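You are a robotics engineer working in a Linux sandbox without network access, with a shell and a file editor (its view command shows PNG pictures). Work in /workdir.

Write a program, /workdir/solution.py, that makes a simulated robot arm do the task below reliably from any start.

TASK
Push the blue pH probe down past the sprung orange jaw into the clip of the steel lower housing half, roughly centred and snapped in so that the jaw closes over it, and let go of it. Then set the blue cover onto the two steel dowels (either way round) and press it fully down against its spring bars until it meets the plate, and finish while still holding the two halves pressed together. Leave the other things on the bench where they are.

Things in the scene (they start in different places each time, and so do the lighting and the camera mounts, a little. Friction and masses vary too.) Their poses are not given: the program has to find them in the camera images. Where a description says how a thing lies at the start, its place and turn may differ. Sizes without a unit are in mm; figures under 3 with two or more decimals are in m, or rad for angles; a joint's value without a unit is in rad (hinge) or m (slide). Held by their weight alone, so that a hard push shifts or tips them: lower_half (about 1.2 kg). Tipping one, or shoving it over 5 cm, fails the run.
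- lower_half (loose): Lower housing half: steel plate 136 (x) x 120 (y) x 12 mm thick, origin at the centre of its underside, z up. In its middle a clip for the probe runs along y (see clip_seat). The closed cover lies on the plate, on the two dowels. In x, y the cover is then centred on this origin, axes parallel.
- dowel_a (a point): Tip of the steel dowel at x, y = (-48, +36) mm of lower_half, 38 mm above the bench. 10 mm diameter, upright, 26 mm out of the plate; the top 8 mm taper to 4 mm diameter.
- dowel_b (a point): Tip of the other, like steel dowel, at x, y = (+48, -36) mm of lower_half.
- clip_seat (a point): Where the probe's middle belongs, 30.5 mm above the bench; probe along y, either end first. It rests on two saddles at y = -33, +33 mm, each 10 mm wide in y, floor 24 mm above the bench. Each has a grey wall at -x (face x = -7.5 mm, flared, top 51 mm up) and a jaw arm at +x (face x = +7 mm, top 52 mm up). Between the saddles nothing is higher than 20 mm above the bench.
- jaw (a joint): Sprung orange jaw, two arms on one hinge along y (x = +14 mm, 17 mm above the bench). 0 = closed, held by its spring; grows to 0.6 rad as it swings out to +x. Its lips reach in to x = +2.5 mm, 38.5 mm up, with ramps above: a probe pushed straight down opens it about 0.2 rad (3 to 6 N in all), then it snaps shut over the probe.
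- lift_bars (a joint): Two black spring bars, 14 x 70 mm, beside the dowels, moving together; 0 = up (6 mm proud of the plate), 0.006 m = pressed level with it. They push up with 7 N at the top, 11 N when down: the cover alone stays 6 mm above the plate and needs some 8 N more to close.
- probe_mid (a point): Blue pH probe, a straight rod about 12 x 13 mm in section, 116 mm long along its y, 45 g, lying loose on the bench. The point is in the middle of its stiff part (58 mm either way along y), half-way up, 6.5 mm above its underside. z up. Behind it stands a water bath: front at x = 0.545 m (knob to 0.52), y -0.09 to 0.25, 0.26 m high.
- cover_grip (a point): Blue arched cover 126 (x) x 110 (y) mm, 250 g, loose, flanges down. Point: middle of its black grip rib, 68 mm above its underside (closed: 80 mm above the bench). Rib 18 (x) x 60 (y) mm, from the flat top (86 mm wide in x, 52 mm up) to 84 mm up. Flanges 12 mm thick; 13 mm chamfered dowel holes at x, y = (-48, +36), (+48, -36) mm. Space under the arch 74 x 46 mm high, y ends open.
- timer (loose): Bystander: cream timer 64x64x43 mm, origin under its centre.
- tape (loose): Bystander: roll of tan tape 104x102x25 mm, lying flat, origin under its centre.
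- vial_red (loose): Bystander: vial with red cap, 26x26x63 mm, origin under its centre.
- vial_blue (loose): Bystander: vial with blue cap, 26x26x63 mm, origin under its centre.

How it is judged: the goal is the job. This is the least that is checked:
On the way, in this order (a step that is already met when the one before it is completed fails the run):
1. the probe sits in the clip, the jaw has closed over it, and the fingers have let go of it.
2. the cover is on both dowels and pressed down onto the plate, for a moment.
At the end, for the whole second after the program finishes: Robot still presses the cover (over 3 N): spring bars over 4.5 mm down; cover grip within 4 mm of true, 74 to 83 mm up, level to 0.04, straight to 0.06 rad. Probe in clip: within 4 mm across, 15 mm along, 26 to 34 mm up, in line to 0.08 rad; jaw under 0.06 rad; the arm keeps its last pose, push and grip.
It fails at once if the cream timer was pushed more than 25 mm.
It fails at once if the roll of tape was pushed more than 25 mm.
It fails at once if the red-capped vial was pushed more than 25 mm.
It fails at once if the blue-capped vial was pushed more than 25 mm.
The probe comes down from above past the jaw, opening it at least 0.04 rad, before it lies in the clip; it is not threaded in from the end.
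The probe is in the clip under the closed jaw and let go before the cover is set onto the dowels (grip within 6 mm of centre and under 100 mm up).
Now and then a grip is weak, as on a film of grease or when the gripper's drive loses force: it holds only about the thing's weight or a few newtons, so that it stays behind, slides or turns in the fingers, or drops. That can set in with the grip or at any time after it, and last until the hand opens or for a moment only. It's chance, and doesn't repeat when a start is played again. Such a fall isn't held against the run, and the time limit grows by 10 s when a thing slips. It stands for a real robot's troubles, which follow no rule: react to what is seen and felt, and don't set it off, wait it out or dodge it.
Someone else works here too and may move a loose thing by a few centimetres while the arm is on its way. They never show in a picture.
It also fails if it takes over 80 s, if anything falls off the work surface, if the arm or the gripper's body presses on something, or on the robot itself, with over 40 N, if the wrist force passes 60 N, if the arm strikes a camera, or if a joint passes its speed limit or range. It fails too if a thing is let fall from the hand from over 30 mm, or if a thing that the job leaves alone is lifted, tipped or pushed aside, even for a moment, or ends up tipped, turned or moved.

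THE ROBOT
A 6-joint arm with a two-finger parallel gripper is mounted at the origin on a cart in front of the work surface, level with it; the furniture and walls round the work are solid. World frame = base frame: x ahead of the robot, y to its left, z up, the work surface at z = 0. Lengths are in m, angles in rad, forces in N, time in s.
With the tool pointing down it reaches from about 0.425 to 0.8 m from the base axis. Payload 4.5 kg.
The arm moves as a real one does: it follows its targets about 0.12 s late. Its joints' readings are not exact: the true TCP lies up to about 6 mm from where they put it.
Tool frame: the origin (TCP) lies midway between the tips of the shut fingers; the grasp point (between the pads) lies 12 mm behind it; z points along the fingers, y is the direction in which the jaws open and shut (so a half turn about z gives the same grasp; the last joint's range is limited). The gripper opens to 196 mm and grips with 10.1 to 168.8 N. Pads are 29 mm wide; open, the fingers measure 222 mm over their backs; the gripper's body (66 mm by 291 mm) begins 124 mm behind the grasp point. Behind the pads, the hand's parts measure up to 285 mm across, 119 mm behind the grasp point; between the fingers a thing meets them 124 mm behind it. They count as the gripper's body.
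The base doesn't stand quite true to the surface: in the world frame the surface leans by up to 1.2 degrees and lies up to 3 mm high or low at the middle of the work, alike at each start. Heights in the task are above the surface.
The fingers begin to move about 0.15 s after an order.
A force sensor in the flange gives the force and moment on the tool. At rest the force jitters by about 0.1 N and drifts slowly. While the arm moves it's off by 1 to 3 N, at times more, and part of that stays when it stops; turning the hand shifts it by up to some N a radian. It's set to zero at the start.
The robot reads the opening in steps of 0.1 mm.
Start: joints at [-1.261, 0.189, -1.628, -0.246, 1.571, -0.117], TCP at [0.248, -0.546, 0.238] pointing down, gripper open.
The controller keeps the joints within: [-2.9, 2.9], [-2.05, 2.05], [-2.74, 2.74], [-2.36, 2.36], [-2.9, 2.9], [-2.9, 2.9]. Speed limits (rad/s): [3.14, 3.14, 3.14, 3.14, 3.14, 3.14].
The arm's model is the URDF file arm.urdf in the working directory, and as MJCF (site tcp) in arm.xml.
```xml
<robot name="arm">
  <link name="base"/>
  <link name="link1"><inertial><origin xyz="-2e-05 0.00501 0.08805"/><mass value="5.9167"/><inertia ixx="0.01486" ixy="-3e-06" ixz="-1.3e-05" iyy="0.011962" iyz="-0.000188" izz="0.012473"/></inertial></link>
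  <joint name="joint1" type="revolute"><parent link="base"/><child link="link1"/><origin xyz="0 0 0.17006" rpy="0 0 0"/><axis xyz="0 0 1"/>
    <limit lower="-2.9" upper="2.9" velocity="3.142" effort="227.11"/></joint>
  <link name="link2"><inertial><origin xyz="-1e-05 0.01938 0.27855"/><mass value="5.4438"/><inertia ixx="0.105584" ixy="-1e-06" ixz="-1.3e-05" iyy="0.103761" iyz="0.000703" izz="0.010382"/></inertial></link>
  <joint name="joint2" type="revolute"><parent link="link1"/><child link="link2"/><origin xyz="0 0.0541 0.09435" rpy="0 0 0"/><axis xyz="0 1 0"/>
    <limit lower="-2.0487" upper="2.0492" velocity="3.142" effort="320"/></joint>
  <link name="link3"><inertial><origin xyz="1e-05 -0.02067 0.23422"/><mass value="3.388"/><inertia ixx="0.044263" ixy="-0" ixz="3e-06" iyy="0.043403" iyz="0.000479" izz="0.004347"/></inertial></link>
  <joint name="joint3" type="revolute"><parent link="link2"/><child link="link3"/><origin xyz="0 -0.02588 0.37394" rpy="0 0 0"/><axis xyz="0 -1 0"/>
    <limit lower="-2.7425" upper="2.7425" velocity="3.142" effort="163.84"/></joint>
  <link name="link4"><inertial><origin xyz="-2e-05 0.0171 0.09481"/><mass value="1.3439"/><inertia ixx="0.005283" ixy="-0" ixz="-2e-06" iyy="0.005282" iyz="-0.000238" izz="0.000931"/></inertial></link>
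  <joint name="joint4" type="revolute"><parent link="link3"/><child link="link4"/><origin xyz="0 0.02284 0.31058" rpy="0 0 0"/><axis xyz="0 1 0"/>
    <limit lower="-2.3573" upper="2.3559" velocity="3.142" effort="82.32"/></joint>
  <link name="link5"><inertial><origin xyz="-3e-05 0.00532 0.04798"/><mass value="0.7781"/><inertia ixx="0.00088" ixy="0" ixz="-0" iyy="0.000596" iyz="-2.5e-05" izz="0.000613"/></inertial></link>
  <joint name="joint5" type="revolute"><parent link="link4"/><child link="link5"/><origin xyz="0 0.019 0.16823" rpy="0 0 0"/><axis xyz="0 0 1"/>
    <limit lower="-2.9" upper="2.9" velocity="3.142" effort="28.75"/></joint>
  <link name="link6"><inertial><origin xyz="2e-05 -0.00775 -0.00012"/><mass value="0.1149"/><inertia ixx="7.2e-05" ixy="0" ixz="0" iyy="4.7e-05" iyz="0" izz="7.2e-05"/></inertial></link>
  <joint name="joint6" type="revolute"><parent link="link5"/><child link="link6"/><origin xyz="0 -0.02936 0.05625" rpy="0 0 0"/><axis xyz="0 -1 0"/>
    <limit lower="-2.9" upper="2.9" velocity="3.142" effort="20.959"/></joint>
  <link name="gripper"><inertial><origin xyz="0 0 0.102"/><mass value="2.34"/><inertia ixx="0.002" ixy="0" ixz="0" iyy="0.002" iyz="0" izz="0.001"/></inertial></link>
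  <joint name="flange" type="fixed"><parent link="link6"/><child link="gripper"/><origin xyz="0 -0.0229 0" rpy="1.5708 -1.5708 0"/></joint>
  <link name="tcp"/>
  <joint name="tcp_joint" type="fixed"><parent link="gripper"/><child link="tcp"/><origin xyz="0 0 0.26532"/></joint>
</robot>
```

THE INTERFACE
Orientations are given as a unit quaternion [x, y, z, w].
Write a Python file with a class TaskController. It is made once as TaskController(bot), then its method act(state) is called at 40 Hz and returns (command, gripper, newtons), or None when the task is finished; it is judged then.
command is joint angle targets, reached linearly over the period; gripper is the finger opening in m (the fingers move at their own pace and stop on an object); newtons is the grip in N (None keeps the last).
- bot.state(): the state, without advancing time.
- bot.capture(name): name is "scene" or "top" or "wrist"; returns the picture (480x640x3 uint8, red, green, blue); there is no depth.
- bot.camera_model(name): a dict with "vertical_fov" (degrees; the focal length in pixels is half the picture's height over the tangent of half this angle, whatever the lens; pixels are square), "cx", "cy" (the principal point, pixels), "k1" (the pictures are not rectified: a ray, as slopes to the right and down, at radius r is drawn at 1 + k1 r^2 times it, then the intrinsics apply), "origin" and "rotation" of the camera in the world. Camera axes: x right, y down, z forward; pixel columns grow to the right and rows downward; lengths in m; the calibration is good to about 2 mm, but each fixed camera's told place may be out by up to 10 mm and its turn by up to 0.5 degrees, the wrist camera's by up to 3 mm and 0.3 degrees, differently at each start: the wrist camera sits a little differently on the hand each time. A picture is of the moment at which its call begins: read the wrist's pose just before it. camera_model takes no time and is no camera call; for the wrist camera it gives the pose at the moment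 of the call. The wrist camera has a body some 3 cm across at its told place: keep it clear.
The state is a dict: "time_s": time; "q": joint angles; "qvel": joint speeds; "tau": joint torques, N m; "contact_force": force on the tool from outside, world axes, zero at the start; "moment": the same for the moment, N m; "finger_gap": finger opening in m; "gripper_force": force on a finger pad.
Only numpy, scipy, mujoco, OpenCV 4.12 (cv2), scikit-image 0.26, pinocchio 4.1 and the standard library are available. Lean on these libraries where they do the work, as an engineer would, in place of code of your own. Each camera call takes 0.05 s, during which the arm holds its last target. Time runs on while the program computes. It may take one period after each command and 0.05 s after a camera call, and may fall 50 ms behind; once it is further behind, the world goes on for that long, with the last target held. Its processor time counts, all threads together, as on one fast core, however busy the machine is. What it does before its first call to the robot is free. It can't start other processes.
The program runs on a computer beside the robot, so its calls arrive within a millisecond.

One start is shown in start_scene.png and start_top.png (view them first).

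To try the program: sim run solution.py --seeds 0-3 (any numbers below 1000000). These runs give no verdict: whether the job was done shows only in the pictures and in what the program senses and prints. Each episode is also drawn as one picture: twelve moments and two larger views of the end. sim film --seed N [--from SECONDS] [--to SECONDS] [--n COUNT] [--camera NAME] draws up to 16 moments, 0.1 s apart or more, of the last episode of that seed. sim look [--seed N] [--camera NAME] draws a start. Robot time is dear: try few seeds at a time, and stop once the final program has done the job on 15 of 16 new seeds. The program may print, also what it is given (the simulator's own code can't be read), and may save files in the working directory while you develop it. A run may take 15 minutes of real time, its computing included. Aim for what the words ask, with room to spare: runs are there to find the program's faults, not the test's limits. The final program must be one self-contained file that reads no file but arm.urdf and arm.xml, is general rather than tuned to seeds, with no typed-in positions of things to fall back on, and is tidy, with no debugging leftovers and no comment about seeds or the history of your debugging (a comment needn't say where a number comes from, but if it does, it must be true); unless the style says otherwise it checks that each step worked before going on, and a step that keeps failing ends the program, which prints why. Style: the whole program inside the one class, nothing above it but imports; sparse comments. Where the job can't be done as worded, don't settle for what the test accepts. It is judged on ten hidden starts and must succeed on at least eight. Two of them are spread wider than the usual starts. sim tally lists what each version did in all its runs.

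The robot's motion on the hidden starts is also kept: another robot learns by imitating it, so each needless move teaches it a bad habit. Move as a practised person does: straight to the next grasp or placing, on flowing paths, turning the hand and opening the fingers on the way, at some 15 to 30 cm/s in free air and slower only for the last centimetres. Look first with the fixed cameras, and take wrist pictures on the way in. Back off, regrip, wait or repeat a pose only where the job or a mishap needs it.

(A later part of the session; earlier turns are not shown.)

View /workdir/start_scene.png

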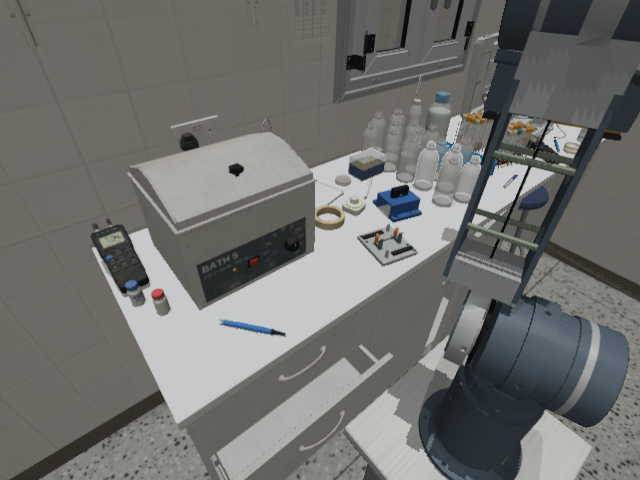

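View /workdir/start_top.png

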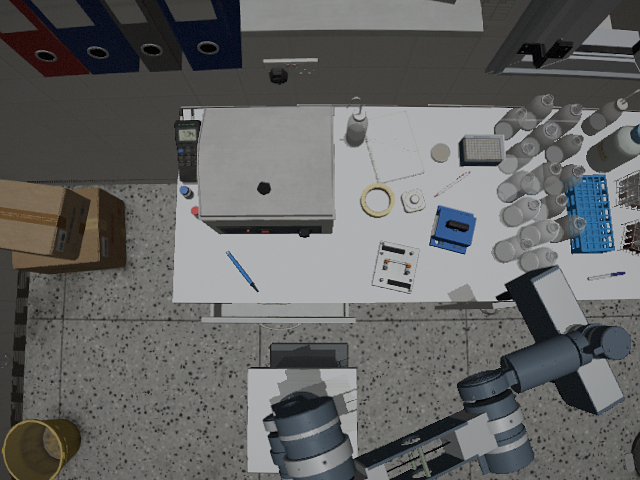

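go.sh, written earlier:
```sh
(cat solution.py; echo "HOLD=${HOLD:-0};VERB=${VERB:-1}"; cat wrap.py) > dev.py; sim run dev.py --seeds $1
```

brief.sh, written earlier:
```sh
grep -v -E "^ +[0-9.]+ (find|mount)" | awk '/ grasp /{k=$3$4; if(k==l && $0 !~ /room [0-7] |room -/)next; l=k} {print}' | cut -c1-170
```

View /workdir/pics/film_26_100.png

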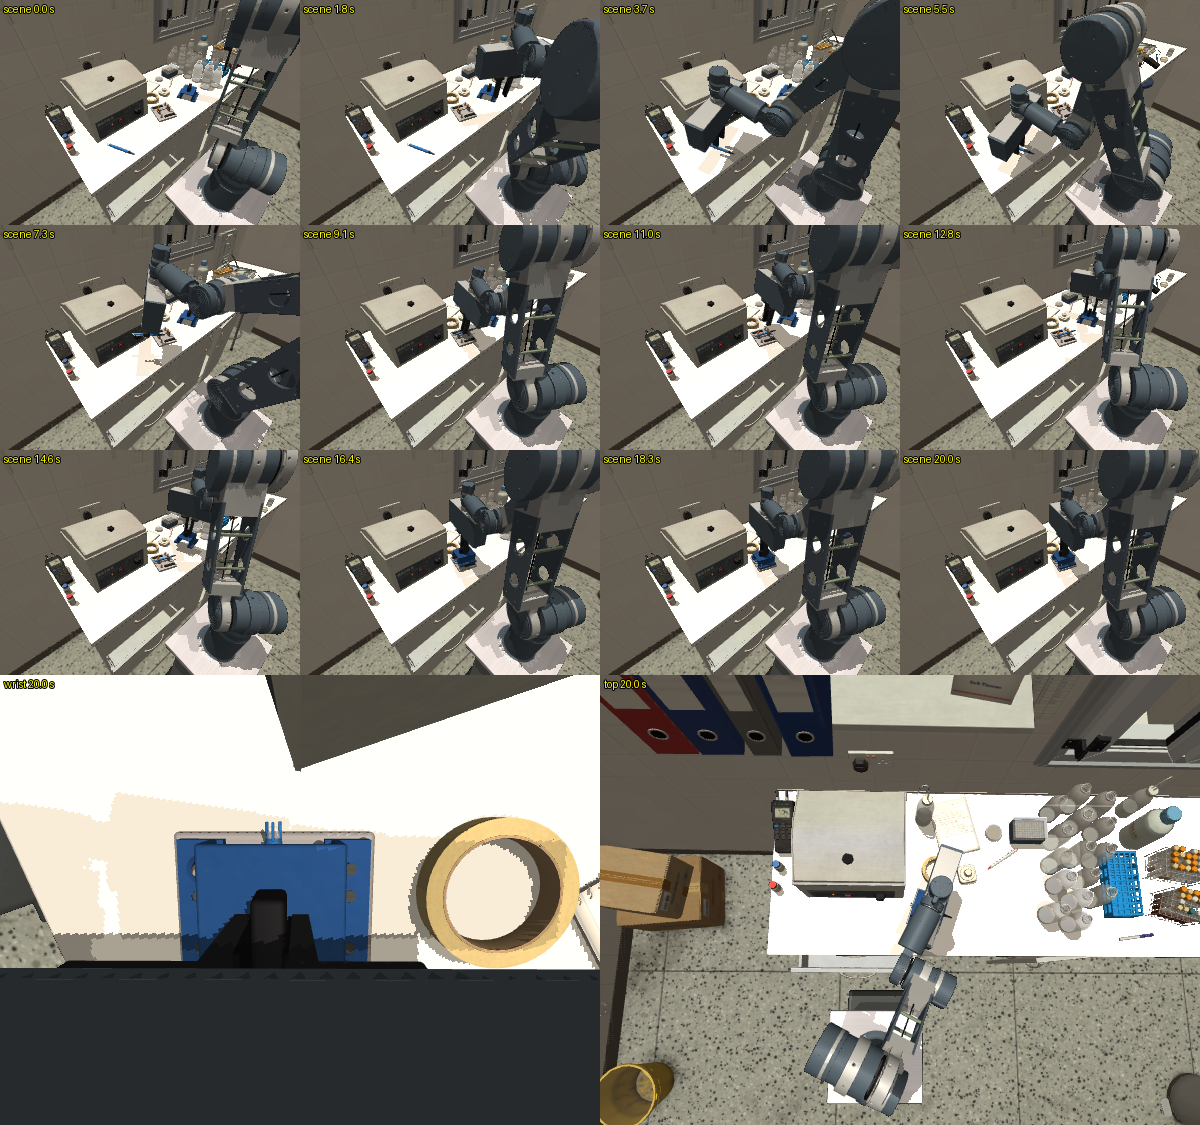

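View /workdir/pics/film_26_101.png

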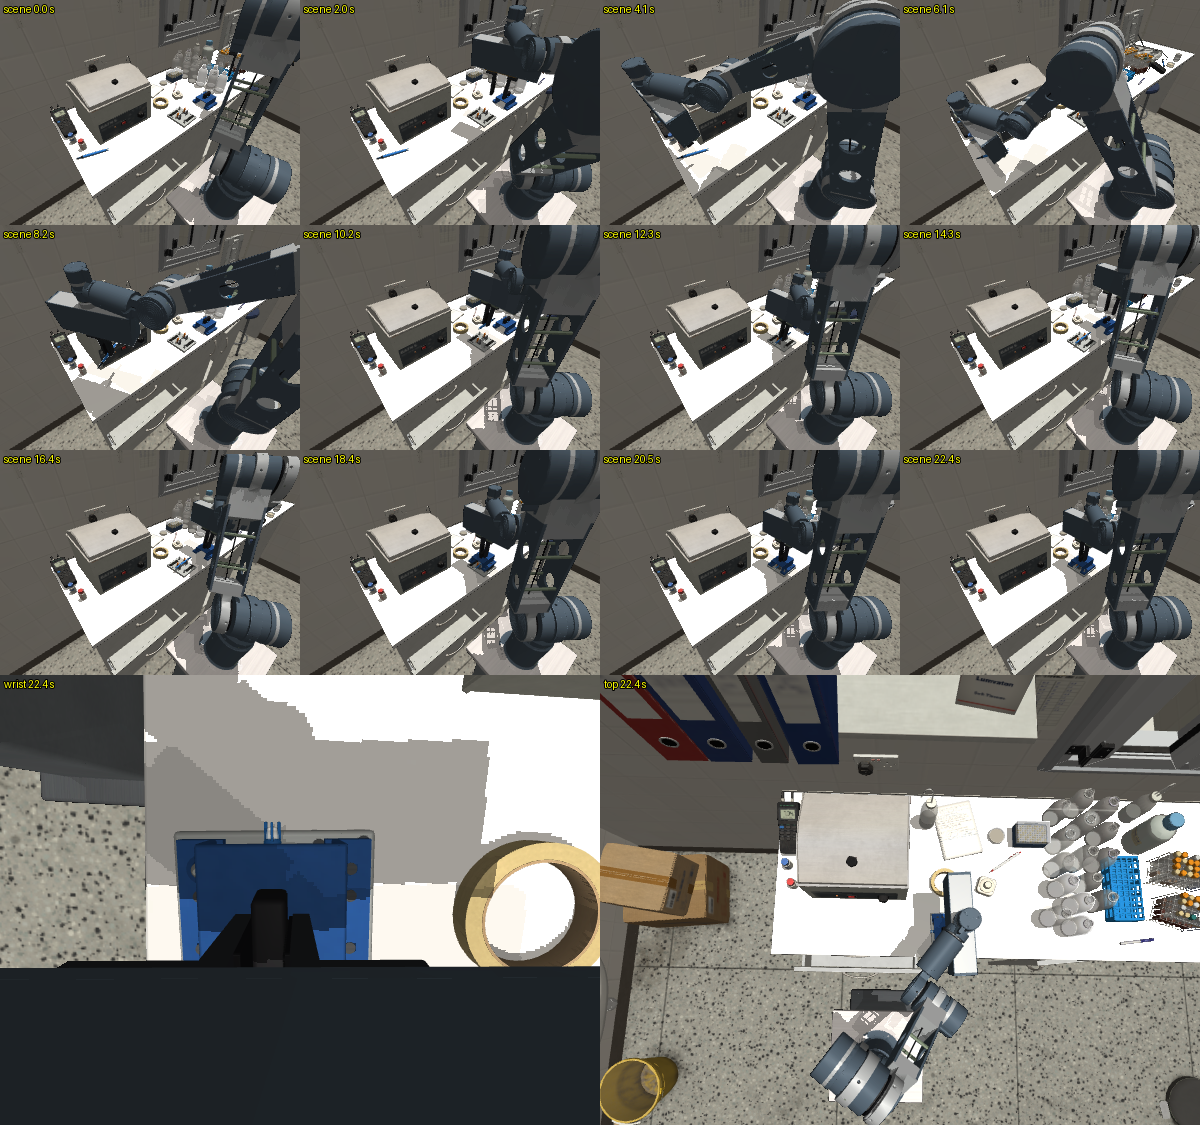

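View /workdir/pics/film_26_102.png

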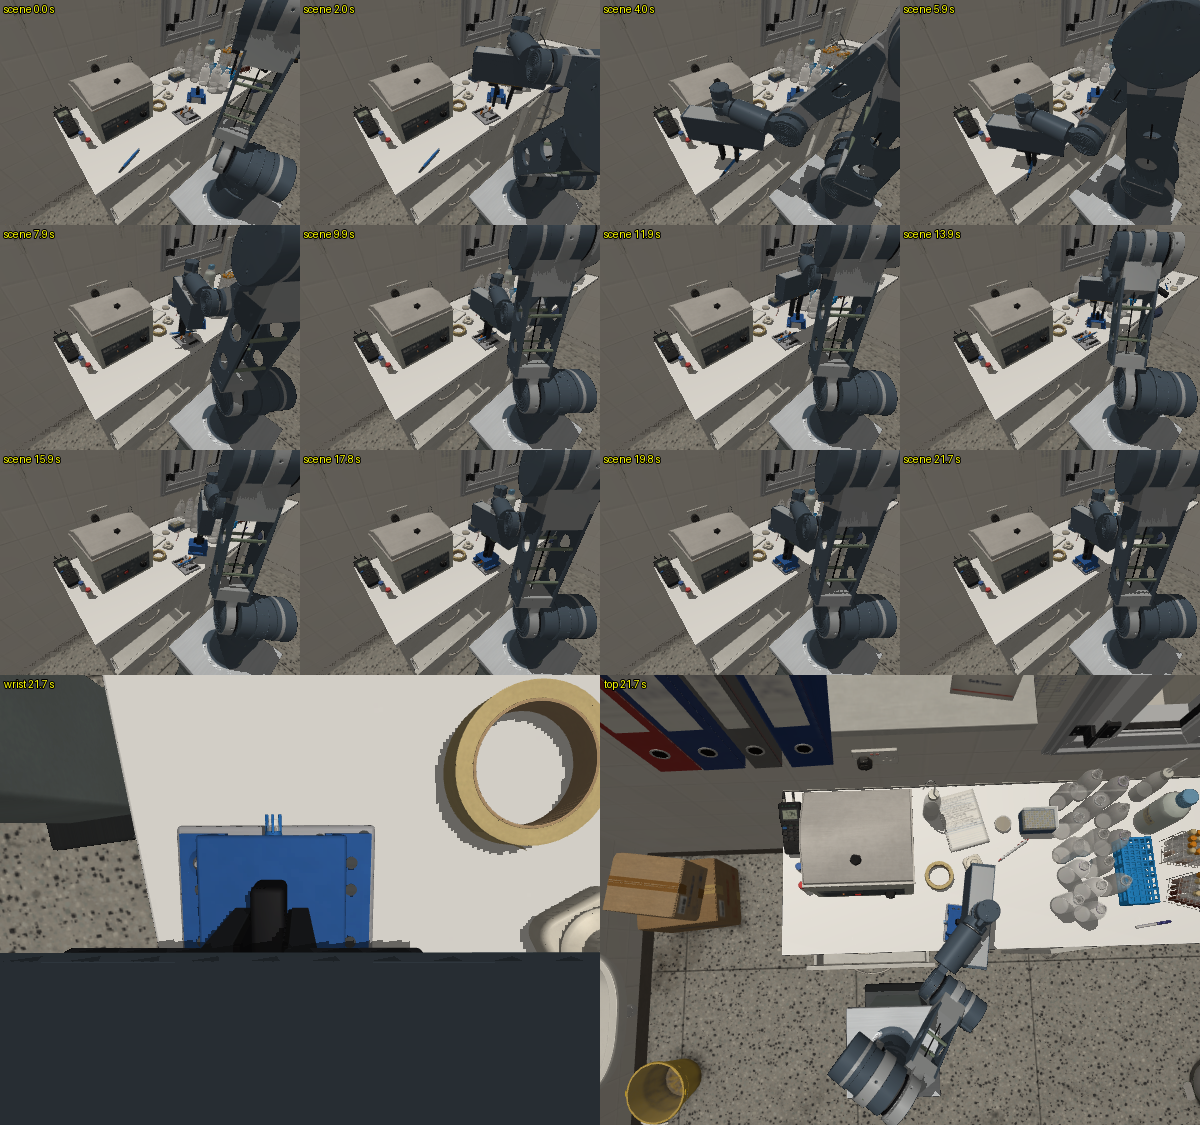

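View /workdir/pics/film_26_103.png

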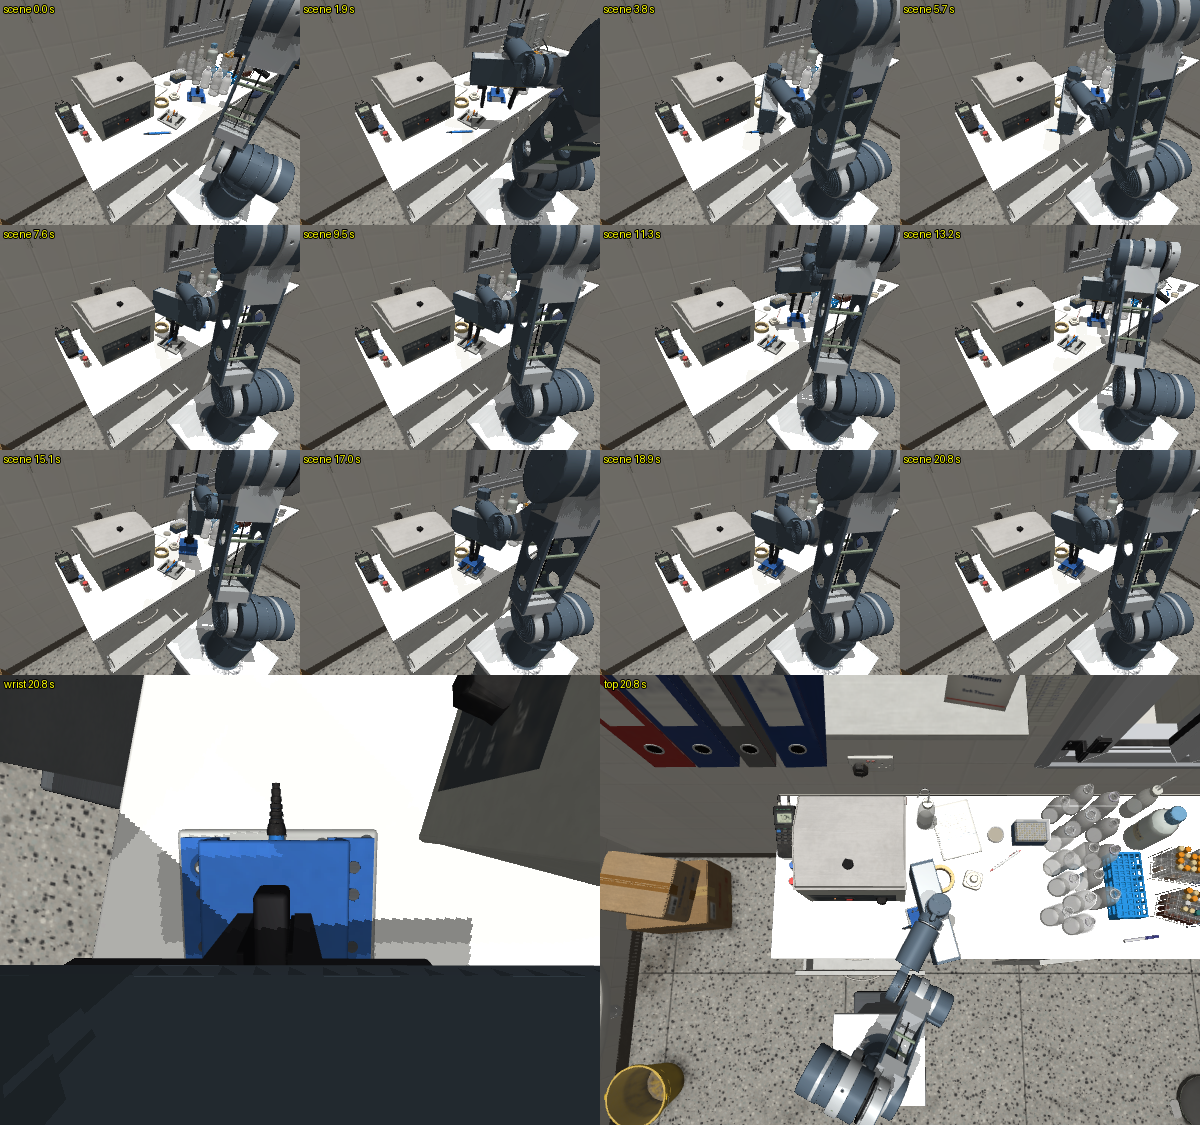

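```bash
cd /workdir && sim run solution.py --seeds 104-107
```

```text
seed 104: ran (20.5 s, 0.3 s of it while the program computed)
  peaks (forces smoothed over 0.04 s; joint_speed as a share of its limit): {'wrist_N': 20.68, 'joint_speed': 0.36}
  printed:
    Probe clipped in, cover pressed down.
seed 105: ran (27.4 s, 0.35 s of it while the program computed)
  peaks (forces smoothed over 0.04 s; joint_speed as a share of its limit): {'wrist_N': 24.38, 'joint_speed': 0.53}; upsets: ['probe was moved 29 mm at 2.6 s']
  printed:
    11.0 s: the probe did not come to rest on the saddles
    Probe clipped in, cover pressed down.
seed 106: ran (19.62 s, 0.25 s of it while the program computed)
  peaks (forces smoothed over 0.04 s; joint_speed as a share of its limit): {'wrist_N': 19.48, 'joint_speed': 0.63}
  printed:
    Probe clipped in, cover pressed down.
seed 107: ran (20.21 s, 0.31 s of it while the program computed)
  peaks (forces smoothed over 0.04 s; joint_speed as a share of its limit): {'wrist_N': 26.97, 'joint_speed': 0.42}
  printed:
    Probe clipped in, cover pressed down.
seed 104 drawn, picture: /workdir/pics/film_30_104.png
seed 105 drawn, picture: /workdir/pics/film_30_105.png
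seed 106 drawn, picture: /workdir/pics/film_30_106.png
seed 107 drawn, picture: /workdir/pics/film_30_107.png
4 run
```

View /workdir/pics/film_30_105.png

```bash
cd /workdir && sim film --seed 105 --from 8 --to 18.5 --n 16 --camera wrist
```

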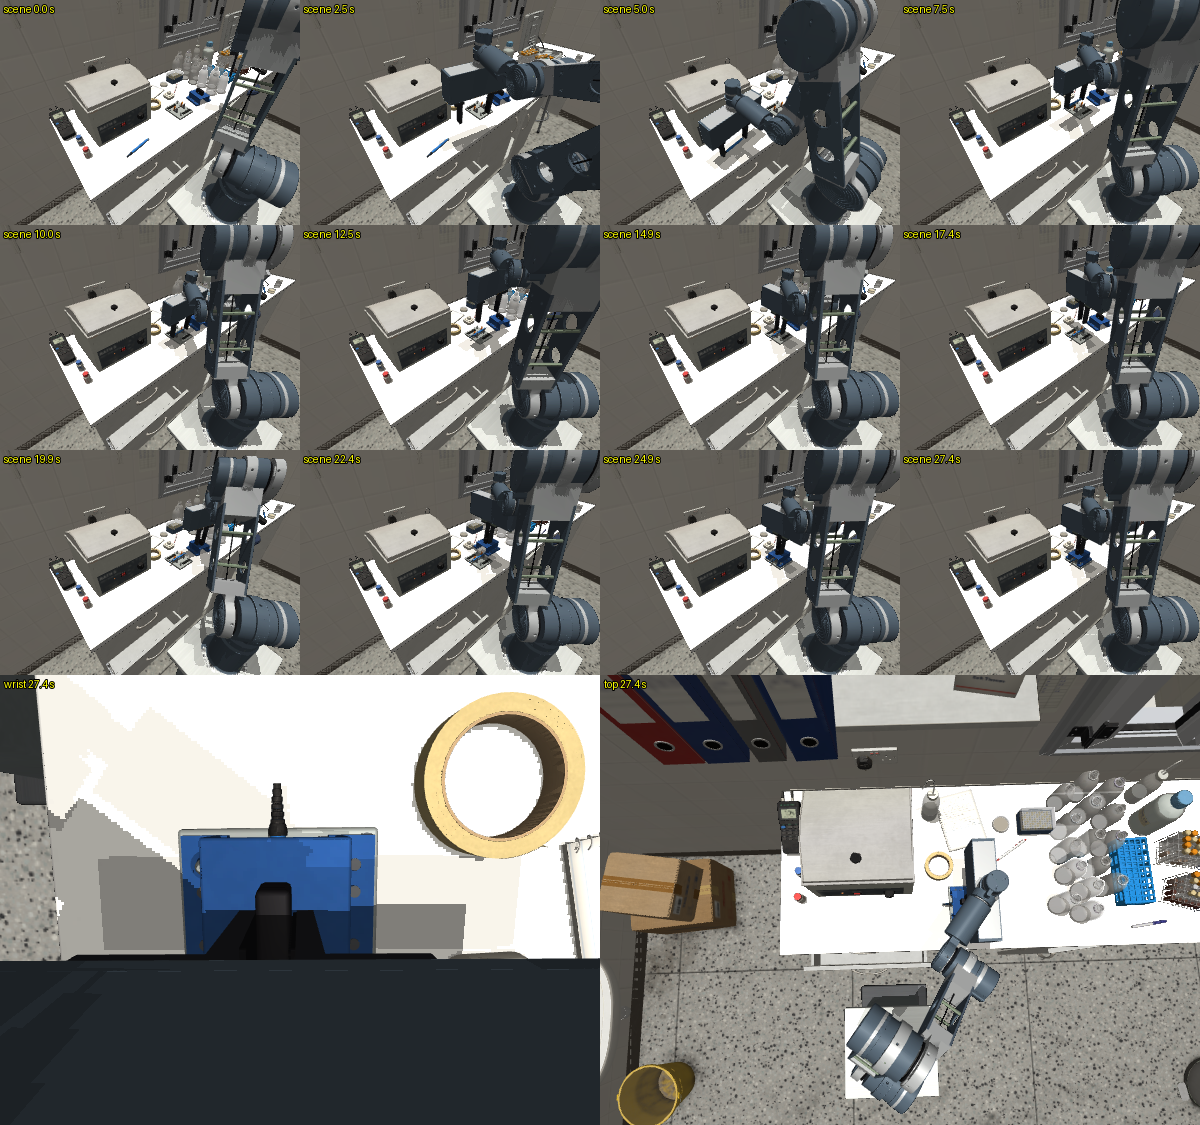

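```text
picture: /workdir/pics/part_3_105.png
```

View /workdir/pics/part_3_105.png

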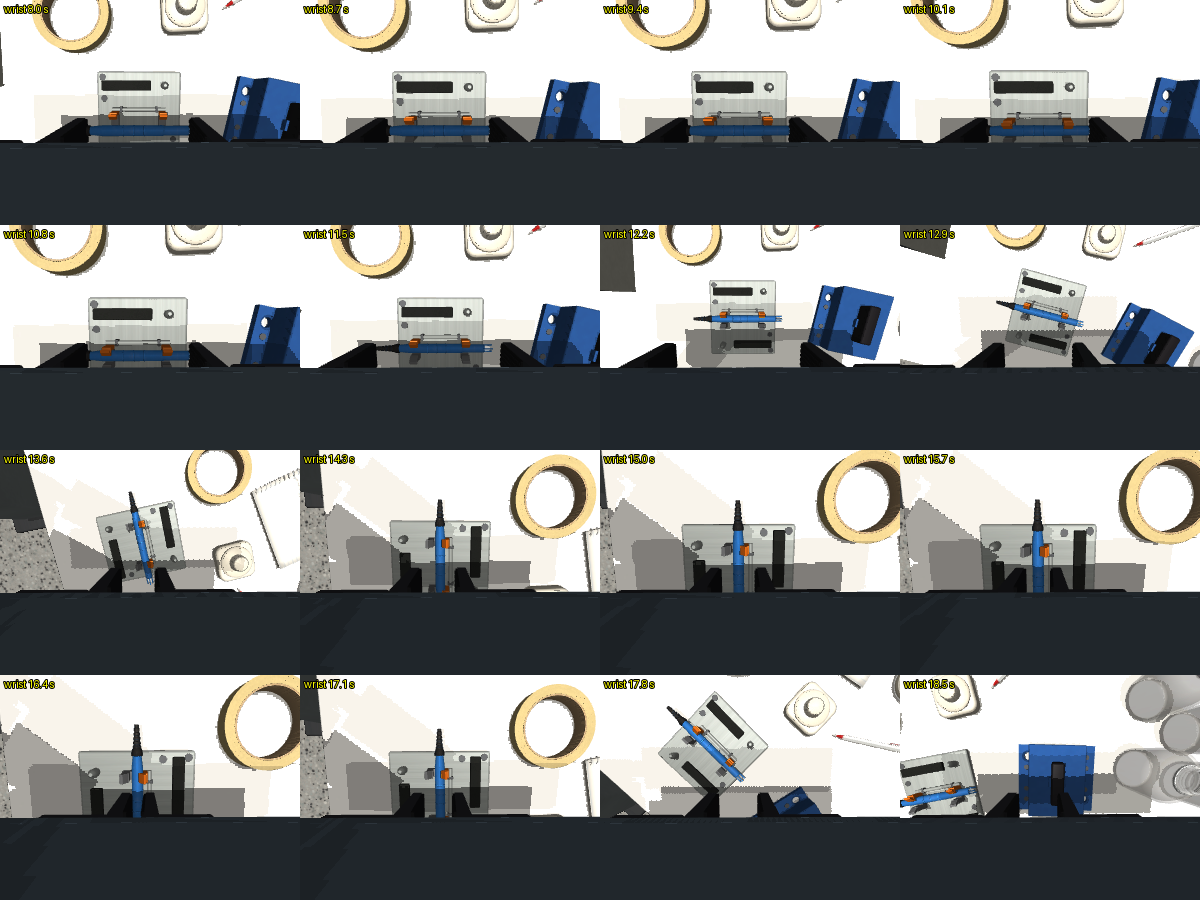

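```bash
cd /workdir && for i in $(seq 0 16); do python - <<EOF
import pickle
d=pickle.load(open('d/r$i.pkl','rb'))
ev=d['ev']
g=[e for e in ev if ' grasp probe' in e]
print('r$i',g[-1][:90] if g else '')
for e in ev:
    if ' feel' in e or 'track plate' in e or 'press' in e: print('    ',e[:130])
EOF
done 2>&1 | tail -150
```

```bash
cd /workdir && sh go.sh 105 | sh brief.sh
```

```text
     12.12 track plate True 0.78 (1.0, 136, 0.5) [ 484.  -269.1    0.1 -200.3   -0.     0. ] hand [ 483.5 -307.8  112.7   74.8]
     14.57 feel True dz -0.4 z 51.5 [ -6.8 -12.3   6.6]
     16.99 track plate False 0.12 None [ 484.  -269.1    0.1 -200.3   -0.     0. ] hand [ 467.1 -523.6  199.3   98.2]
     19.14 feel True dz 3.0 z 51.5 [ -7.2 -12.6   7.3]
     20.79 track plate True 0.79 (1.0, 136, 0.5) [ 484.7 -269.2   -0.4 -200.4   -0.     0. ] hand [ 458.8 -378.4  118.1   77.3]
     21.12 track plate False 0.31 (0.33, 26, 1.0) [ 484.7 -269.2   -0.4 -200.4   -0.     0. ] hand [ 469.5 -312.3  120.    69.8]
     23.34 feel False dz 2.9 z 67.2 [-12.2  -8.1   7.6]
     24.84 press True dz 0.2 [-6.7  3.8 20.9] tilt [0.3, 0.65]
r8 4.02 grasp probe side [458.9 197.6   5.   25.5  -8.    0. ] skew -0.4 al 0.0 room 10 open 
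     1.24 track plate True 0.64 (1.0, 120, 1.0) [ 436.  -232.5   -0.4   16.9    0.     0. ] hand [ 281.6 -405.4  217.6  -48.5]
     5.52 feel True dz 0.5 z 5.6 [-3.1  5.3  8.4]
     8.44 track plate False 0.13 None [ 436.  -232.5   -0.4   16.9    0.     0. ] hand [ 445.6 -173.8  171.2   93. ]
     8.94 track plate True 0.67 (0.99, 107, 0.6) [ 432.4 -231.9    0.8   17.1    0.     0. ] hand [ 441.6 -247.9  116.5  106.7]
     9.19 track plate True 0.6 (0.99, 99, 0.5) [ 432.3 -231.8    1.1   17.1    0.     0. ] hand [ 437.2 -236.8   84.   106.9]
     10.82 feel True dz 0.8 z 28.6 [-7.5 11.2 11.3]
     14.84 feel True dz 1.6 z 50.4 [0.4 3.  5.5]
     17.17 track plate True 0.75 (1.0, 134, 0.5) [ 435.3 -230.6    1.9   17.1    0.     0. ] hand [ 501.7 -325.9  117.6   52.3]
     17.97 track plate True 0.31 (0.98, 51, 0.8) [ 433.7 -231.2    1.5   17.     0.     0. ] hand [ 449.3 -275.6  122.2  107. ]
     20.19 feel False dz 2.5 z 68.7 [-8.7 11.5  6.7]
     21.94 press True dz -0.9 [-6.6  3.  20.1] tilt [-1.62, 0.93]
r9 3.89 grasp probe ends [437.4 194.7   3.   -1.4   0.   -0. ] skew 0.0 al 0.0 room 21 open 1
     1.29 track plate True 0.62 (1.0, 124, 1.0) [ 483.2 -266.9   -3.6 -197.3   -0.    -0. ] hand [ 282.4 -377.   213.3  -51. ]
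     5.34 feel True dz 0.9 z 3.9 [-3.8 -0.2  7.5]
     8.37 track plate True 0.64 (1.0, 101, 0.8) [ 480.7 -268.9   -1.1 -197.5   -0.    -0. ] hand [ 468.8 -222.4  170.2  -16. ]
     8.74 track plate True 0.37 (1.0, 68, 1.2) [ 481.6 -267.4   -1.3 -197.4   -0.    -0. ] hand [ 472.6 -265.4  114.2  -17.7]
     8.99 track plate True 0.39 (1.0, 68, 1.3) [ 481.7 -267.1   -1.7 -197.3   -0.     0. ] hand [ 478.7 -269.2   80.1  -18.1]
     10.02 feel True dz 12.6 z 35.5 [ 1.5  1.3 10.5]
     11.29 feel True dz 1.5 z 24.5 [-4.8  5.1 16.6]
     12.14 track plate True 0.4 (1.0, 68, 1.3) [ 481.4 -267.1   -1.6 -197.5   -0.     0. ] hand [ 483.2 -270.    87.4  -16.6]
     14.59 feel True dz 0.4 z 50.4 [-3.1  4.7  5.7]
     15.92 track plate True 0.74 (0.96, 130, 0.6) [ 480.9 -265.5    1.  -197.4   -0.    -0. ] hand [ 494.1 -375.2  115.7   61.9]
     16.29 track plate True 0.3 (1.0, 50, 0.9) [ 481.  -265.8    0.5 -197.5   -0.     0. ] hand [ 469.1 -309.2  119.3   72.4]
     17.84 feel True dz 12.7 z 77.3 [-5.5 10.3 17.7]
     17.87 track plate False 0.13 None [ 481.  -265.8    0.5 -197.5   -0.     0. ] hand [ 482.5 -267.5   77.3   72.4]
     18.84 feel True dz 12.7 z 77.3 [-5.2  8.3 16.7]
     20.04 track plate False 0.37 (0.1, 13, 1.3) [ 481.  -265.8    0.5 -197.5   -0.     0. ] hand [ 472.2 -299.1  163.2   72.4]
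     21.92 feel True dz 1.5 z 70.3 [-3.5  3.3  5. ]
     23.02 feel False dz 3.7 z 68.8 [-1.9  0.3  6.7]
     24.54 press True dz -1.0 [-6.3  2.  21.2] tilt [-0.35, 1.28]
r10 3.55 grasp probe side [442.5 102.6   5.  -26.7  -8.   -0. ] skew 0.2 al 0.0 room 24 open 4
     1.15 track plate True 0.61 (1.0, 119, 1.0) [ 478.6 -301.1   -2.     2.1    0.     0. ] hand [ 281.9 -427.4  217.8  -57.9]
     5.12 feel True dz 0.1 z 5.2 [-4.8  0.7  7.5]
     7.38 track plate False 0.11 (1.0, 21, 1.4) [ 478.6 -301.1   -2.     2.1    0.     0. ] hand [ 439.1 -183.6  107.    54.9]
     7.67 track plate True 0.28 (1.0, 49, 1.4) [ 474.7 -300.3   -2.     2.5    0.     0. ] hand [ 457.6 -264.2  109.6   78. ]
     8.10 track plate True 0.44 (1.0, 96, 0.5) [ 474.9 -300.     0.2    2.3    0.     0. ] hand [ 476.3 -304.1   83.3   92.2]
     9.62 track plate True 0.73 (1.0, 129, 0.6) [ 475.1 -300.2   -0.1    2.3    0.     0. ] hand [ 477.  -334.8  165.    92.5]
     12.22 feel True dz 0.4 z 50.6 [-4.4  0.   5.4]
     14.43 track plate True 0.48 (1.0, 96, 0.6) [ 476.6 -299.7    0.6    2.3    0.     0. ] hand [ 524.5 -457.5  165.8   94.6]
     16.57 feel True dz 1.0 z 50.4 [-4.3 -0.3  5.3]
     17.73 track plate True 0.74 (1.0, 136, 0.5) [ 476.  -300.     0.2    2.3    0.     0. ] hand [ 506.7 -407.   115.1   96.4]
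     18.07 track plate True 0.29 (1.0, 51, 0.8) [ 475.3 -300.    -0.     2.3    0.     0. ] hand [ 478.2 -344.9  120.3   92.3]
     19.70 feel True dz 46.7 z 111.2 [-3.1 -1.4  4.8]
     20.98 track plate False 0.26 (0.22, 30, 1.2) [ 475.3 -300.    -0.     2.3    0.     0. ] hand [ 477.3 -336.6  165.1   92.2]
     23.25 track plate False 0.34 (0.28, 38, 1.1) [ 475.3 -300.    -0.     2.3    0.     0. ] hand [ 501.6 -388.6  165.    72. ]
     25.38 feel False dz 1.4 z 86.3 [-3.5 -1.7  4. ]
     26.70 track plate True 0.37 (1.0, 65, 0.8) [ 476.6 -299.8   -0.2    2.9    0.     0. ] hand [ 478.1 -374.2  124.8   92.3]
     27.18 track plate False 0.2 (1.0, 26, 1.3) [ 476.6 -299.8   -0.2    2.9    0.     0. ] hand [ 478.7 -346.4  122.4   92.4]
     29.43 feel False dz 2.5 z 70.6 [-5.4  1.   6.7]
     30.85 press True dz -1.1 [-6.5  2.7 20. ] tilt [-13.46, 0.91]
r11 9.14 grasp probe side [411.6 -88.7   3.   30.9   0.    0. ] skew 0.0 al 0.0 room 38 open 3
     1.09 track plate True 0.6 (1.0, 114, 1.0) [ 477.6 -281.5   -1.9 -197.9   -0.     0. ] hand [ 285.6 -429.1  215.1  -46.4]
     4.84 feel True dz -0.2 z 4.9 [ 1.8 -0.7  7.2]
     7.94 track plate True 0.38 (1.0, 68, 1.3) [ 473.8 -282.3   -1.9 -197.7   -0.     0. ] hand [ 416.4 -191.7  164.4   51.8]
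     10.74 feel True dz -0.1 z 2.9 [-2.5  1.6 15.9]
     12.22 track plate True 0.23 (1.0, 41, 1.7) [ 473.7 -282.5   -2.  -197.6   -0.     0. ] hand [ 432.3 -157.3  100.9   45. ]
     12.52 track plate True 0.32 (1.0, 57, 1.9) [ 474.2 -281.9   -2.1 -197.7   -0.     0. ] hand [ 455.1 -237.5  105.8   61.1]
     12.97 track plate True 0.61 (1.0, 103, 0.5) [ 474.5 -281.2    0.4 -197.6   -0.    -0. ] hand [ 474.2 -285.7   80.5   72.1]
     14.67 feel True dz 0.5 z 25.6 [ 4.9  4.4 11.6]
     15.74 track plate True 0.74 (1.0, 136, 0.5) [ 475.6 -281.4    0.2 -197.6   -0.     0. ] hand [ 472.5 -323.6  114.8   80.3]
     18.22 feel True dz -0.2 z 51.8 [6.1 4.8 4.5]
     19.44 track plate True 0.77 (1.0, 136, 0.5) [ 476.3 -281.3   -0.1 -197.7   -0.     0. ] hand [ 462.2 -387.2  116.7   84.2]
     19.77 track plate True 0.25 (1.0, 45, 1.0) [ 475.7 -281.4   -0.1 -197.6   -0.     0. ] hand [ 475.6 -322.9  119.6   72.6]
     20.79 feel True dz 25.6 z 90.0 [ 3.6  3.7 14.5]
     21.62 track plate True 0.57 (1.0, 104, 0.6) [ 476.  -281.4   -0.2 -197.7   -0.     0. ] hand [ 454.9 -351.5  120.9   72.3]
     22.09 track plate True 0.32 (1.0, 55, 0.8) [ 475.7 -281.4   -0.1 -197.7   -0.     0. ] hand [ 462.8 -325.8  118.6   72.2]
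     24.34 feel False dz 2.5 z 66.6 [4.2 4.2 7.1]
     25.59 press True dz 0.3 [-6.5  4.5 20.6] tilt [0.39, 0.55]
r12 12.57 grasp probe side [ 474.  -307.4   36.8  -87.6  -13.8   -0. ] skew 0.0 al 0.0 room 11
     1.17 track plate True 0.61 (1.0, 119, 1.0) [ 478.5 -301.2   -1.9    2.1    0.     0. ] hand [ 281.9 -427.4  217.8  -57.9]
     5.19 feel True dz 0.2 z 5.2 [-3.6  0.6  5.8]
     7.44 track plate False 0.11 (1.0, 22, 1.4) [ 478.5 -301.2   -1.9    2.1    0.     0. ] hand [ 439.1 -183.6  107.    54.8]
     7.74 track plate True 0.28 (1.0, 49, 1.4) [ 474.8 -300.4   -2.     2.4    0.     0. ] hand [ 457.6 -264.3  109.7   77.9]
     8.17 track plate True 0.44 (1.0, 96, 0.5) [ 474.9 -300.     0.2    2.2    0.     0. ] hand [ 476.3 -304.2   83.3   92.1]
     9.72 track plate True 0.75 (1.0, 136, 0.6) [ 475.1 -300.3   -0.1    2.3    0.     0. ] hand [ 477.3 -340.1  170.5   92.5]
     13.88 feel False dz 1.1 z 37.9 [ 0.1 -1.  -0.4]
     15.65 feel True dz 2.1 z 30.1 [ 1.7  0.9 11.2]
     18.62 feel True dz 0.9 z 50.6 [-1.   0.9  5.3]
     20.60 track plate True 0.38 (1.0, 70, 1.1) [ 477.2 -299.2   -0.2    2.4    0.     0. ] hand [ 511.  -413.2  114.9    6.7]
     21.73 track plate True 0.28 (1.0, 48, 1.0) [ 475.2 -299.5   -0.1    2.1    0.     0. ] hand [ 479.  -345.2  119.4   92.2]
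     23.35 feel True dz 46.7 z 110.9 [-3.2 -2.   3.8]
     24.90 track plate False 0.28 (0.25, 34, 1.3) [ 475.2 -299.5   -0.1    2.1    0.     0. ] hand [ 477.7 -342.   210.    92.2]
     27.00 feel False dz 1.4 z 87.1 [-2.3 -2.2  0.7]
     28.32 track plate True 0.37 (1.0, 63, 0.8) [ 475.4 -299.6   -0.2    2.1    0.     0. ] hand [ 477.8 -373.8  124.7   92.1]
     28.80 track plate False 0.21 (1.0, 25, 1.3) [ 475.4 -299.6   -0.2    2.1    0.     0. ] hand [ 477.3 -347.2  122.4   92.1]
     31.05 feel False dz 2.5 z 70.5 [-4.9  0.7  7. ]
     32.60 press True dz -1.0 [-6.3  3.6 20.9] tilt [-14.1, 1.15]
r13 3.76 grasp probe ends [441.6 112.6   3.   -2.7   0.   -0. ] skew 0.0 al 0.0 room 16 open 1
     1.63 track plate True 0.6 (0.99, 117, 0.9) [ 463.3 -168.4   -2.8   11.9    0.     0. ] hand [ 300.7 -317.8  200.3  -43.6]
     5.26 feel True dz 0.5 z 3.5 [-4.2 -3.2  9.1]
     6.98 track plate True 0.43 (1.0, 68, 1.2) [ 459.8 -170.4   -2.7   12.3    0.     0. ] hand [447.5 -37.8 102.1   5. ]
     7.31 track plate True 0.37 (1.0, 68, 1.3) [ 460.6 -169.1   -2.3   12.3    0.     0. ] hand [ 449.7 -128.2  106.     9.6]
     7.71 track plate True 0.38 (1.0, 68, 1.4) [ 461.2 -168.5   -1.9   12.2    0.     0. ] hand [ 457.4 -171.2   80.3   11.7]
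     9.13 feel True dz 3.7 z 26.5 [-2.1  0.6 11.2]
     9.46 feel True dz 3.6 z 26.4 [-4.8  2.1 18.7]
     9.83 feel True dz 3.5 z 26.3 [-8.4  3.3 26.9]
     10.68 track plate True 0.39 (1.0, 68, 1.4) [ 461.9 -168.4   -1.4   11.7    0.     0. ] hand [ 459.7 -172.    88.9   11.8]
     12.86 feel True dz 1.4 z 52.7 [-2.3  0.3  6.8]
     14.38 track plate True 0.56 (1.0, 93, 0.6) [ 462.6 -168.2    0.2   11.8    0.     0. ] hand [ 461.9 -285.1  114.2   57.6]
     15.06 track plate True 0.27 (1.0, 47, 0.9) [ 461.8 -168.6   -0.    11.8    0.     0. ] hand [ 472.5 -213.   119.7  101.4]
     17.28 feel False dz 2.5 z 67.7 [-3.9  0.5  7.8]
     18.53 press True dz 0.1 [-8.   3.9 20.6] tilt [-1.35, 0.52]
r14 3.84 grasp probe side [413.  183.2   3.  -28.8   0.    0. ] skew 0.0 al 0.0 room 38 open 3
     1.12 track plate True 0.67 (1.0, 123, 1.0) [ 467.5 -283.7   -2.3    6.8    0.     0. ] hand [ 273.6 -417.7  219.   -59.4]
     5.27 feel True dz 1.1 z 4.1 [-6.7 -0.2 12.3]
     7.72 track plate False 0.07 None [ 467.5 -283.7   -2.3    6.8    0.     0. ] hand [ 453.8 -161.1  105.2   61.5]
     8.02 track plate True 0.28 (1.0, 55, 1.4) [ 464.  -282.3   -2.3    7.1    0.     0. ] hand [ 463.4 -244.   107.4   83.2]
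     8.44 track plate True 0.56 (1.0, 104, 0.5) [ 464.1 -281.8    0.3    7.2    0.     0. ] hand [ 465.6 -286.6   80.4   96.7]
     10.34 feel True dz -1.4 z 23.6 [-5.4  1.8 12.3]
     11.62 track plate True 0.55 (0.98, 94, 0.6) [ 466.1 -281.2    0.5    7.3    0.     0. ] hand [ 477.1 -313.   115.8   66.2]
     14.37 feel True dz 1.2 z 50.6 [-1.1  2.3  5.9]
     16.32 track plate True 0.72 (1.0, 133, 0.5) [ 467.5 -281.1    0.7    7.3    0.     0. ] hand [ 498.4 -393.1  116.5   40. ]
     17.14 track plate True 0.27 (1.0, 48, 0.9) [ 465.5 -281.4    0.6    7.2    0.     0. ] hand [ 473.4 -325.6  119.9   97. ]
     19.37 feel False dz 2.5 z 67.2 [-5.1  1.5  7.3]
     20.89 press True dz -0.3 [-7.1  4.8 20.5] tilt [-1.48, 1.11]
r15 4.16 grasp probe side [472.7 244.1   4.  -37.   -4.   -0. ] skew 0.0 al 0.0 room 15 open 3
     1.16 track plate True 0.58 (0.98, 109, 1.1) [ 444.6 -279.6   -2.9 -198.8   -0.     0. ] hand [ 280.  -411.9  219.8  -60.6]
     5.68 feel True dz 0.4 z 4.4 [-4.3 -1.4  7.5]
     8.33 track plate False 0.09 (0.95, 20, 1.5) [ 444.6 -279.6   -2.9 -198.8   -0.     0. ] hand [ 422.  -152.5  106.    43.2]
     8.66 track plate True 0.26 (0.98, 49, 1.5) [ 440.8 -286.5   -3.  -198.    -0.     0. ] hand [ 429.7 -242.   108.2   61.3]
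     9.08 track plate True 0.55 (1.0, 100, 0.5) [ 440.2 -283.4   -0.5 -198.5   -0.     0. ] hand [ 442.3 -287.6   80.4   71.6]
     10.68 feel True dz 1.4 z 26.6 [-2.4  1.3 12.4]
     11.78 track plate True 0.62 (0.93, 105, 0.6) [ 440.9 -286.2    0.5 -199.8   -0.     0. ] hand [ 433.7 -326.1  115.3   55. ]
     13.83 feel True dz 1.7 z 51.7 [-2.2  1.3  6.7]
     15.28 track plate False 0.66 (0.34, 46, 1.0) [ 440.9 -286.2    0.5 -199.8   -0.     0. ] hand [ 428.  -401.2  116.2   42. ]
     15.78 track plate True 0.33 (1.0, 57, 0.8) [ 441.2 -282.8    0.2 -198.6   -0.     0. ] hand [ 426.1 -328.3  120.1   69.9]
     18.01 feel False dz 2.4 z 67.2 [-2.8  1.9  6.8]
     19.28 press True dz 0.1 [-6.4  3.4 20.5] tilt [-0.95, 0.88]
r16 3.21 grasp probe ends [459.1 -19.7   4.  -18.5  -4.   -0. ] skew 0.0 al 0.0 room 17 open 1
     1.46 track plate True 0.65 (0.91, 110, 1.0) [ 454.6 -228.7   -3.3   12.5    0.    -0. ] hand [ 315.9 -345.2  196.6  -47.9]
     4.88 feel True dz -0.7 z 3.3 [-3.1  0.6  4.9]
     6.36 track plate True 0.51 (0.91, 81, 0.9) [ 451.  -231.7    0.2   12.8    0.    -0. ] hand [453.2 -99.6 100.4  -6.8]
     6.66 track plate False 0.38 (0.85, 58, 1.3) [ 451.  -231.7    0.2   12.8    0.    -0. ] hand [ 446.4 -182.7  106.2    5.2]
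     7.08 track plate True 0.38 (1.0, 68, 1.2) [ 452.3 -230.5   -0.1   12.7    0.    -0. ] hand [ 448.8 -233.3   84.2   12.4]
     8.68 feel True dz 1.5 z 27.1 [-4.5  3.  12.2]
     9.53 track plate True 0.39 (1.0, 68, 1.3) [ 453.3 -230.    -0.2   12.1    0.    -0. ] hand [ 452.2 -234.3   89.3   11.2]
     12.03 feel True dz 1.8 z 51.8 [-2.7  2.1  5.3]
     14.16 track plate True 0.53 (0.97, 91, 0.6) [ 452.3 -227.7    1.1   12.9    0.    -0. ] hand [ 460.6 -344.4  117.5   64.2]
     14.78 track plate True 0.25 (0.98, 44, 1.0) [ 451.6 -228.     0.8   11.6    0.    -0. ] hand [ 461.7 -270.7  120.6  102.7]
     17.01 feel False dz 2.5 z 67.9 [-4.2 -2.3  7.1]
     18.41 press True dz -0.5 [-6.1  3.2 20.6] tilt [-1.61, 0.99]
```

```text
seed 105: ran (26.82 s, 0.38 s of it while the program computed)
  peaks (forces smoothed over 0.04 s; joint_speed as a share of its limit): {'wrist_N': 26.96, 'joint_speed': 0.53}; upsets: ['probe was moved 29 mm at 2.6 s']
  printed:
    10.2 s: the probe did not come to rest on the saddles
    Probe clipped in, cover pressed down.
    saved r17
    0.00 grasp probe ends [437.4  97.4   3.    6.    0.    0. ] skew 0.0 al 0.0 room 17 open 142 draw 0 cpu 0.020
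    1.45 track plate True 0.69 (0.65, 80, 1.5) [ 498.9 -284.8   -3.8   -0.6   -0.    -0. ] hand [ 295.1 -359.4  205.3  -44.7]
    2.73 track probe True 0.81 None [449.3 101.1   9.5   7.6  -0.    0. ] hand [380.5 -18.4 144.5  -6.5]
    3.23 track probe True 0.84 (0.95, 93, 0.1) [448.9  99.1   9.5   7.7   0.    0. ] hand [421.   92.6 115.2   6.8]
    3.62 track probe True 0.83 (0.95, 93, 0.1) [448.5  98.9   9.5   7.7   0.    0. ] hand [441.4  99.2  60.1   7.7]
    5.15 feel True dz 0.5 z 4.5 [-8.4 -3.4  7.9]
    5.62 closed 0.115508 34.99920308589935
    7.30 held (0.91, 41, 0.3) [ 1.  -0.   4.7 -0.4  4.  -0. ] jaw 0
    7.30 track plate True 0.38 (0.99, 68, 1.2) [ 495.8 -287.7   -4.5   -0.4   -0.     0. ] hand [ 475.2 -163.6  104.3    1.9]
    7.60 held (0.91, 41, 0.3) [ 1.  -0.   4.7 -0.3  4.  -0. ] jaw 1.0
    7.60 track plate True 0.39 (1.0, 68, 1.4) [ 496.6 -286.5   -5.5   -0.6    0.     0. ] hand [ 483.  -246.3  106.6    0.3]
    8.00 held (0.91, 41, 0.3) [ 1.1 -0.   4.7 -0.5  4.  -0. ] jaw 1.0
    8.00 track plate True 0.39 (1.0, 68, 1.4) [ 497.2 -284.9   -4.8   -0.3    0.     0. ] hand [ 493.7 -287.7   77.    -0.2]
    9.25 feel True dz 5.4 z 26.2 [-8.6  2.6 13.2]
    9.55 feel True dz 5.3 z 26.2 [-7.1  2.9 16.5]
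    9.97 feel True dz 5.3 z 26.2 [-8.9  4.5 24.8]
    11.60 track plate True 0.7 (1.0, 136, 0.7) [ 497.9 -285.5   -1.5   -0.1    0.     0. ] hand [ 458.5 -284.9  170.2    0.2]
    11.60 track probe True 0.77 (0.87, 85, 2.5) [ 498.3 -286.9   29.8    0.1    0.     0. ] hand [ 458.5 -284.9  170.2    0.2]
    11.60 grasp probe side [ 498.3 -286.9   23.3   90.1   -0.     0. ] skew 0.0 al 0.0 room 16 open 38 draw 0 cpu 0.004
    11.72 track probe True 0.83 (0.87, 85, 1.9) [ 498.4 -287.    29.5    0.2    0.     0. ] hand [ 457.1 -284.8  170.1    0.2]
    13.03 track probe True 0.76 (0.84, 82, 1.6) [ 497.6 -286.4   28.9    0.3   -0.     0. ] hand [ 496.5 -314.   137.2   86.7]
    13.47 track probe True 0.6 (0.86, 60, 1.9) [ 497.4 -287.6   29.     0.2   -0.     0. ] hand [ 497.3 -295.    76.2   90.3]
    14.75 feel False dz 1.2 z 23.7 [-3.8 -7.2  0.3]
    15.12 closed 0.012194 34.96841847896576
    15.62 feel True dz -0.7 z 22.4 [-9.2 -5.8 14.3]
    15.85 grasp cover side [ 502.6 -463.4   55.   -12.     0.     0. ] skew 0.0 al 0.0 room 21 open 44 draw 0 cpu 0.004
    16.85 track plate True 0.59 (1.0, 114, 0.5) [ 498.3 -285.3   -0.8   -0.5    0.     0. ] hand [ 492.7 -328.5  117.1   63.9]
    17.05 track cover False 0.11 None [ 502.6 -463.4    3.    78.     0.     0. ] hand [ 488.1 -359.1  122.8   45.8]
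    17.73 track cover True 0.62 (0.46, 64, 0.1) [ 492.9 -482.3   -3.7   78.1   -0.     0. ] hand [ 481.4 -454.4  133.8   -9.6]
    18.30 track cover True 0.52 (1.0, 113, 1.5) [ 492.9 -481.9   -2.3   78.    -0.     0. ] hand [ 492.9 -479.1   99.4  -11.9]
    19.48 feel True dz 1.1 z 50.9 [-5.   0.7  5.2]
    19.88 closed 0.017822 60.69043134455569
    21.20 held (0.96, 105, 1.4) [  0.1   0.8 -52.3  90.1  -0.    1.1] jaw 1.0
    21.20 track plate True 0.63 (0.99, 105, 0.6) [ 498.4 -283.8   -0.3    0.2    0.     0. ] hand [ 495.9 -400.7  116.3   55.9]
    21.77 held (0.94, 103, 1.1) [  0.4   0.7 -52.3  90.2  -0.    0.9] jaw 1.0
    21.77 track plate True 0.27 (1.0, 46, 1.0) [ 497.6 -284.1   -0.4   -0.3    0.     0. ] hand [ 498.7 -328.4  118.8   89.8]
    24.00 feel False dz 2.5 z 66.4 [-6.9 -4.6  6.8]
    25.52 press True dz 0.0 [-6.4  4.5 20.6] tilt [-1.4, 0.76]
seed 105 drawn, picture: /workdir/pics/film_31_105.png
1 run
```

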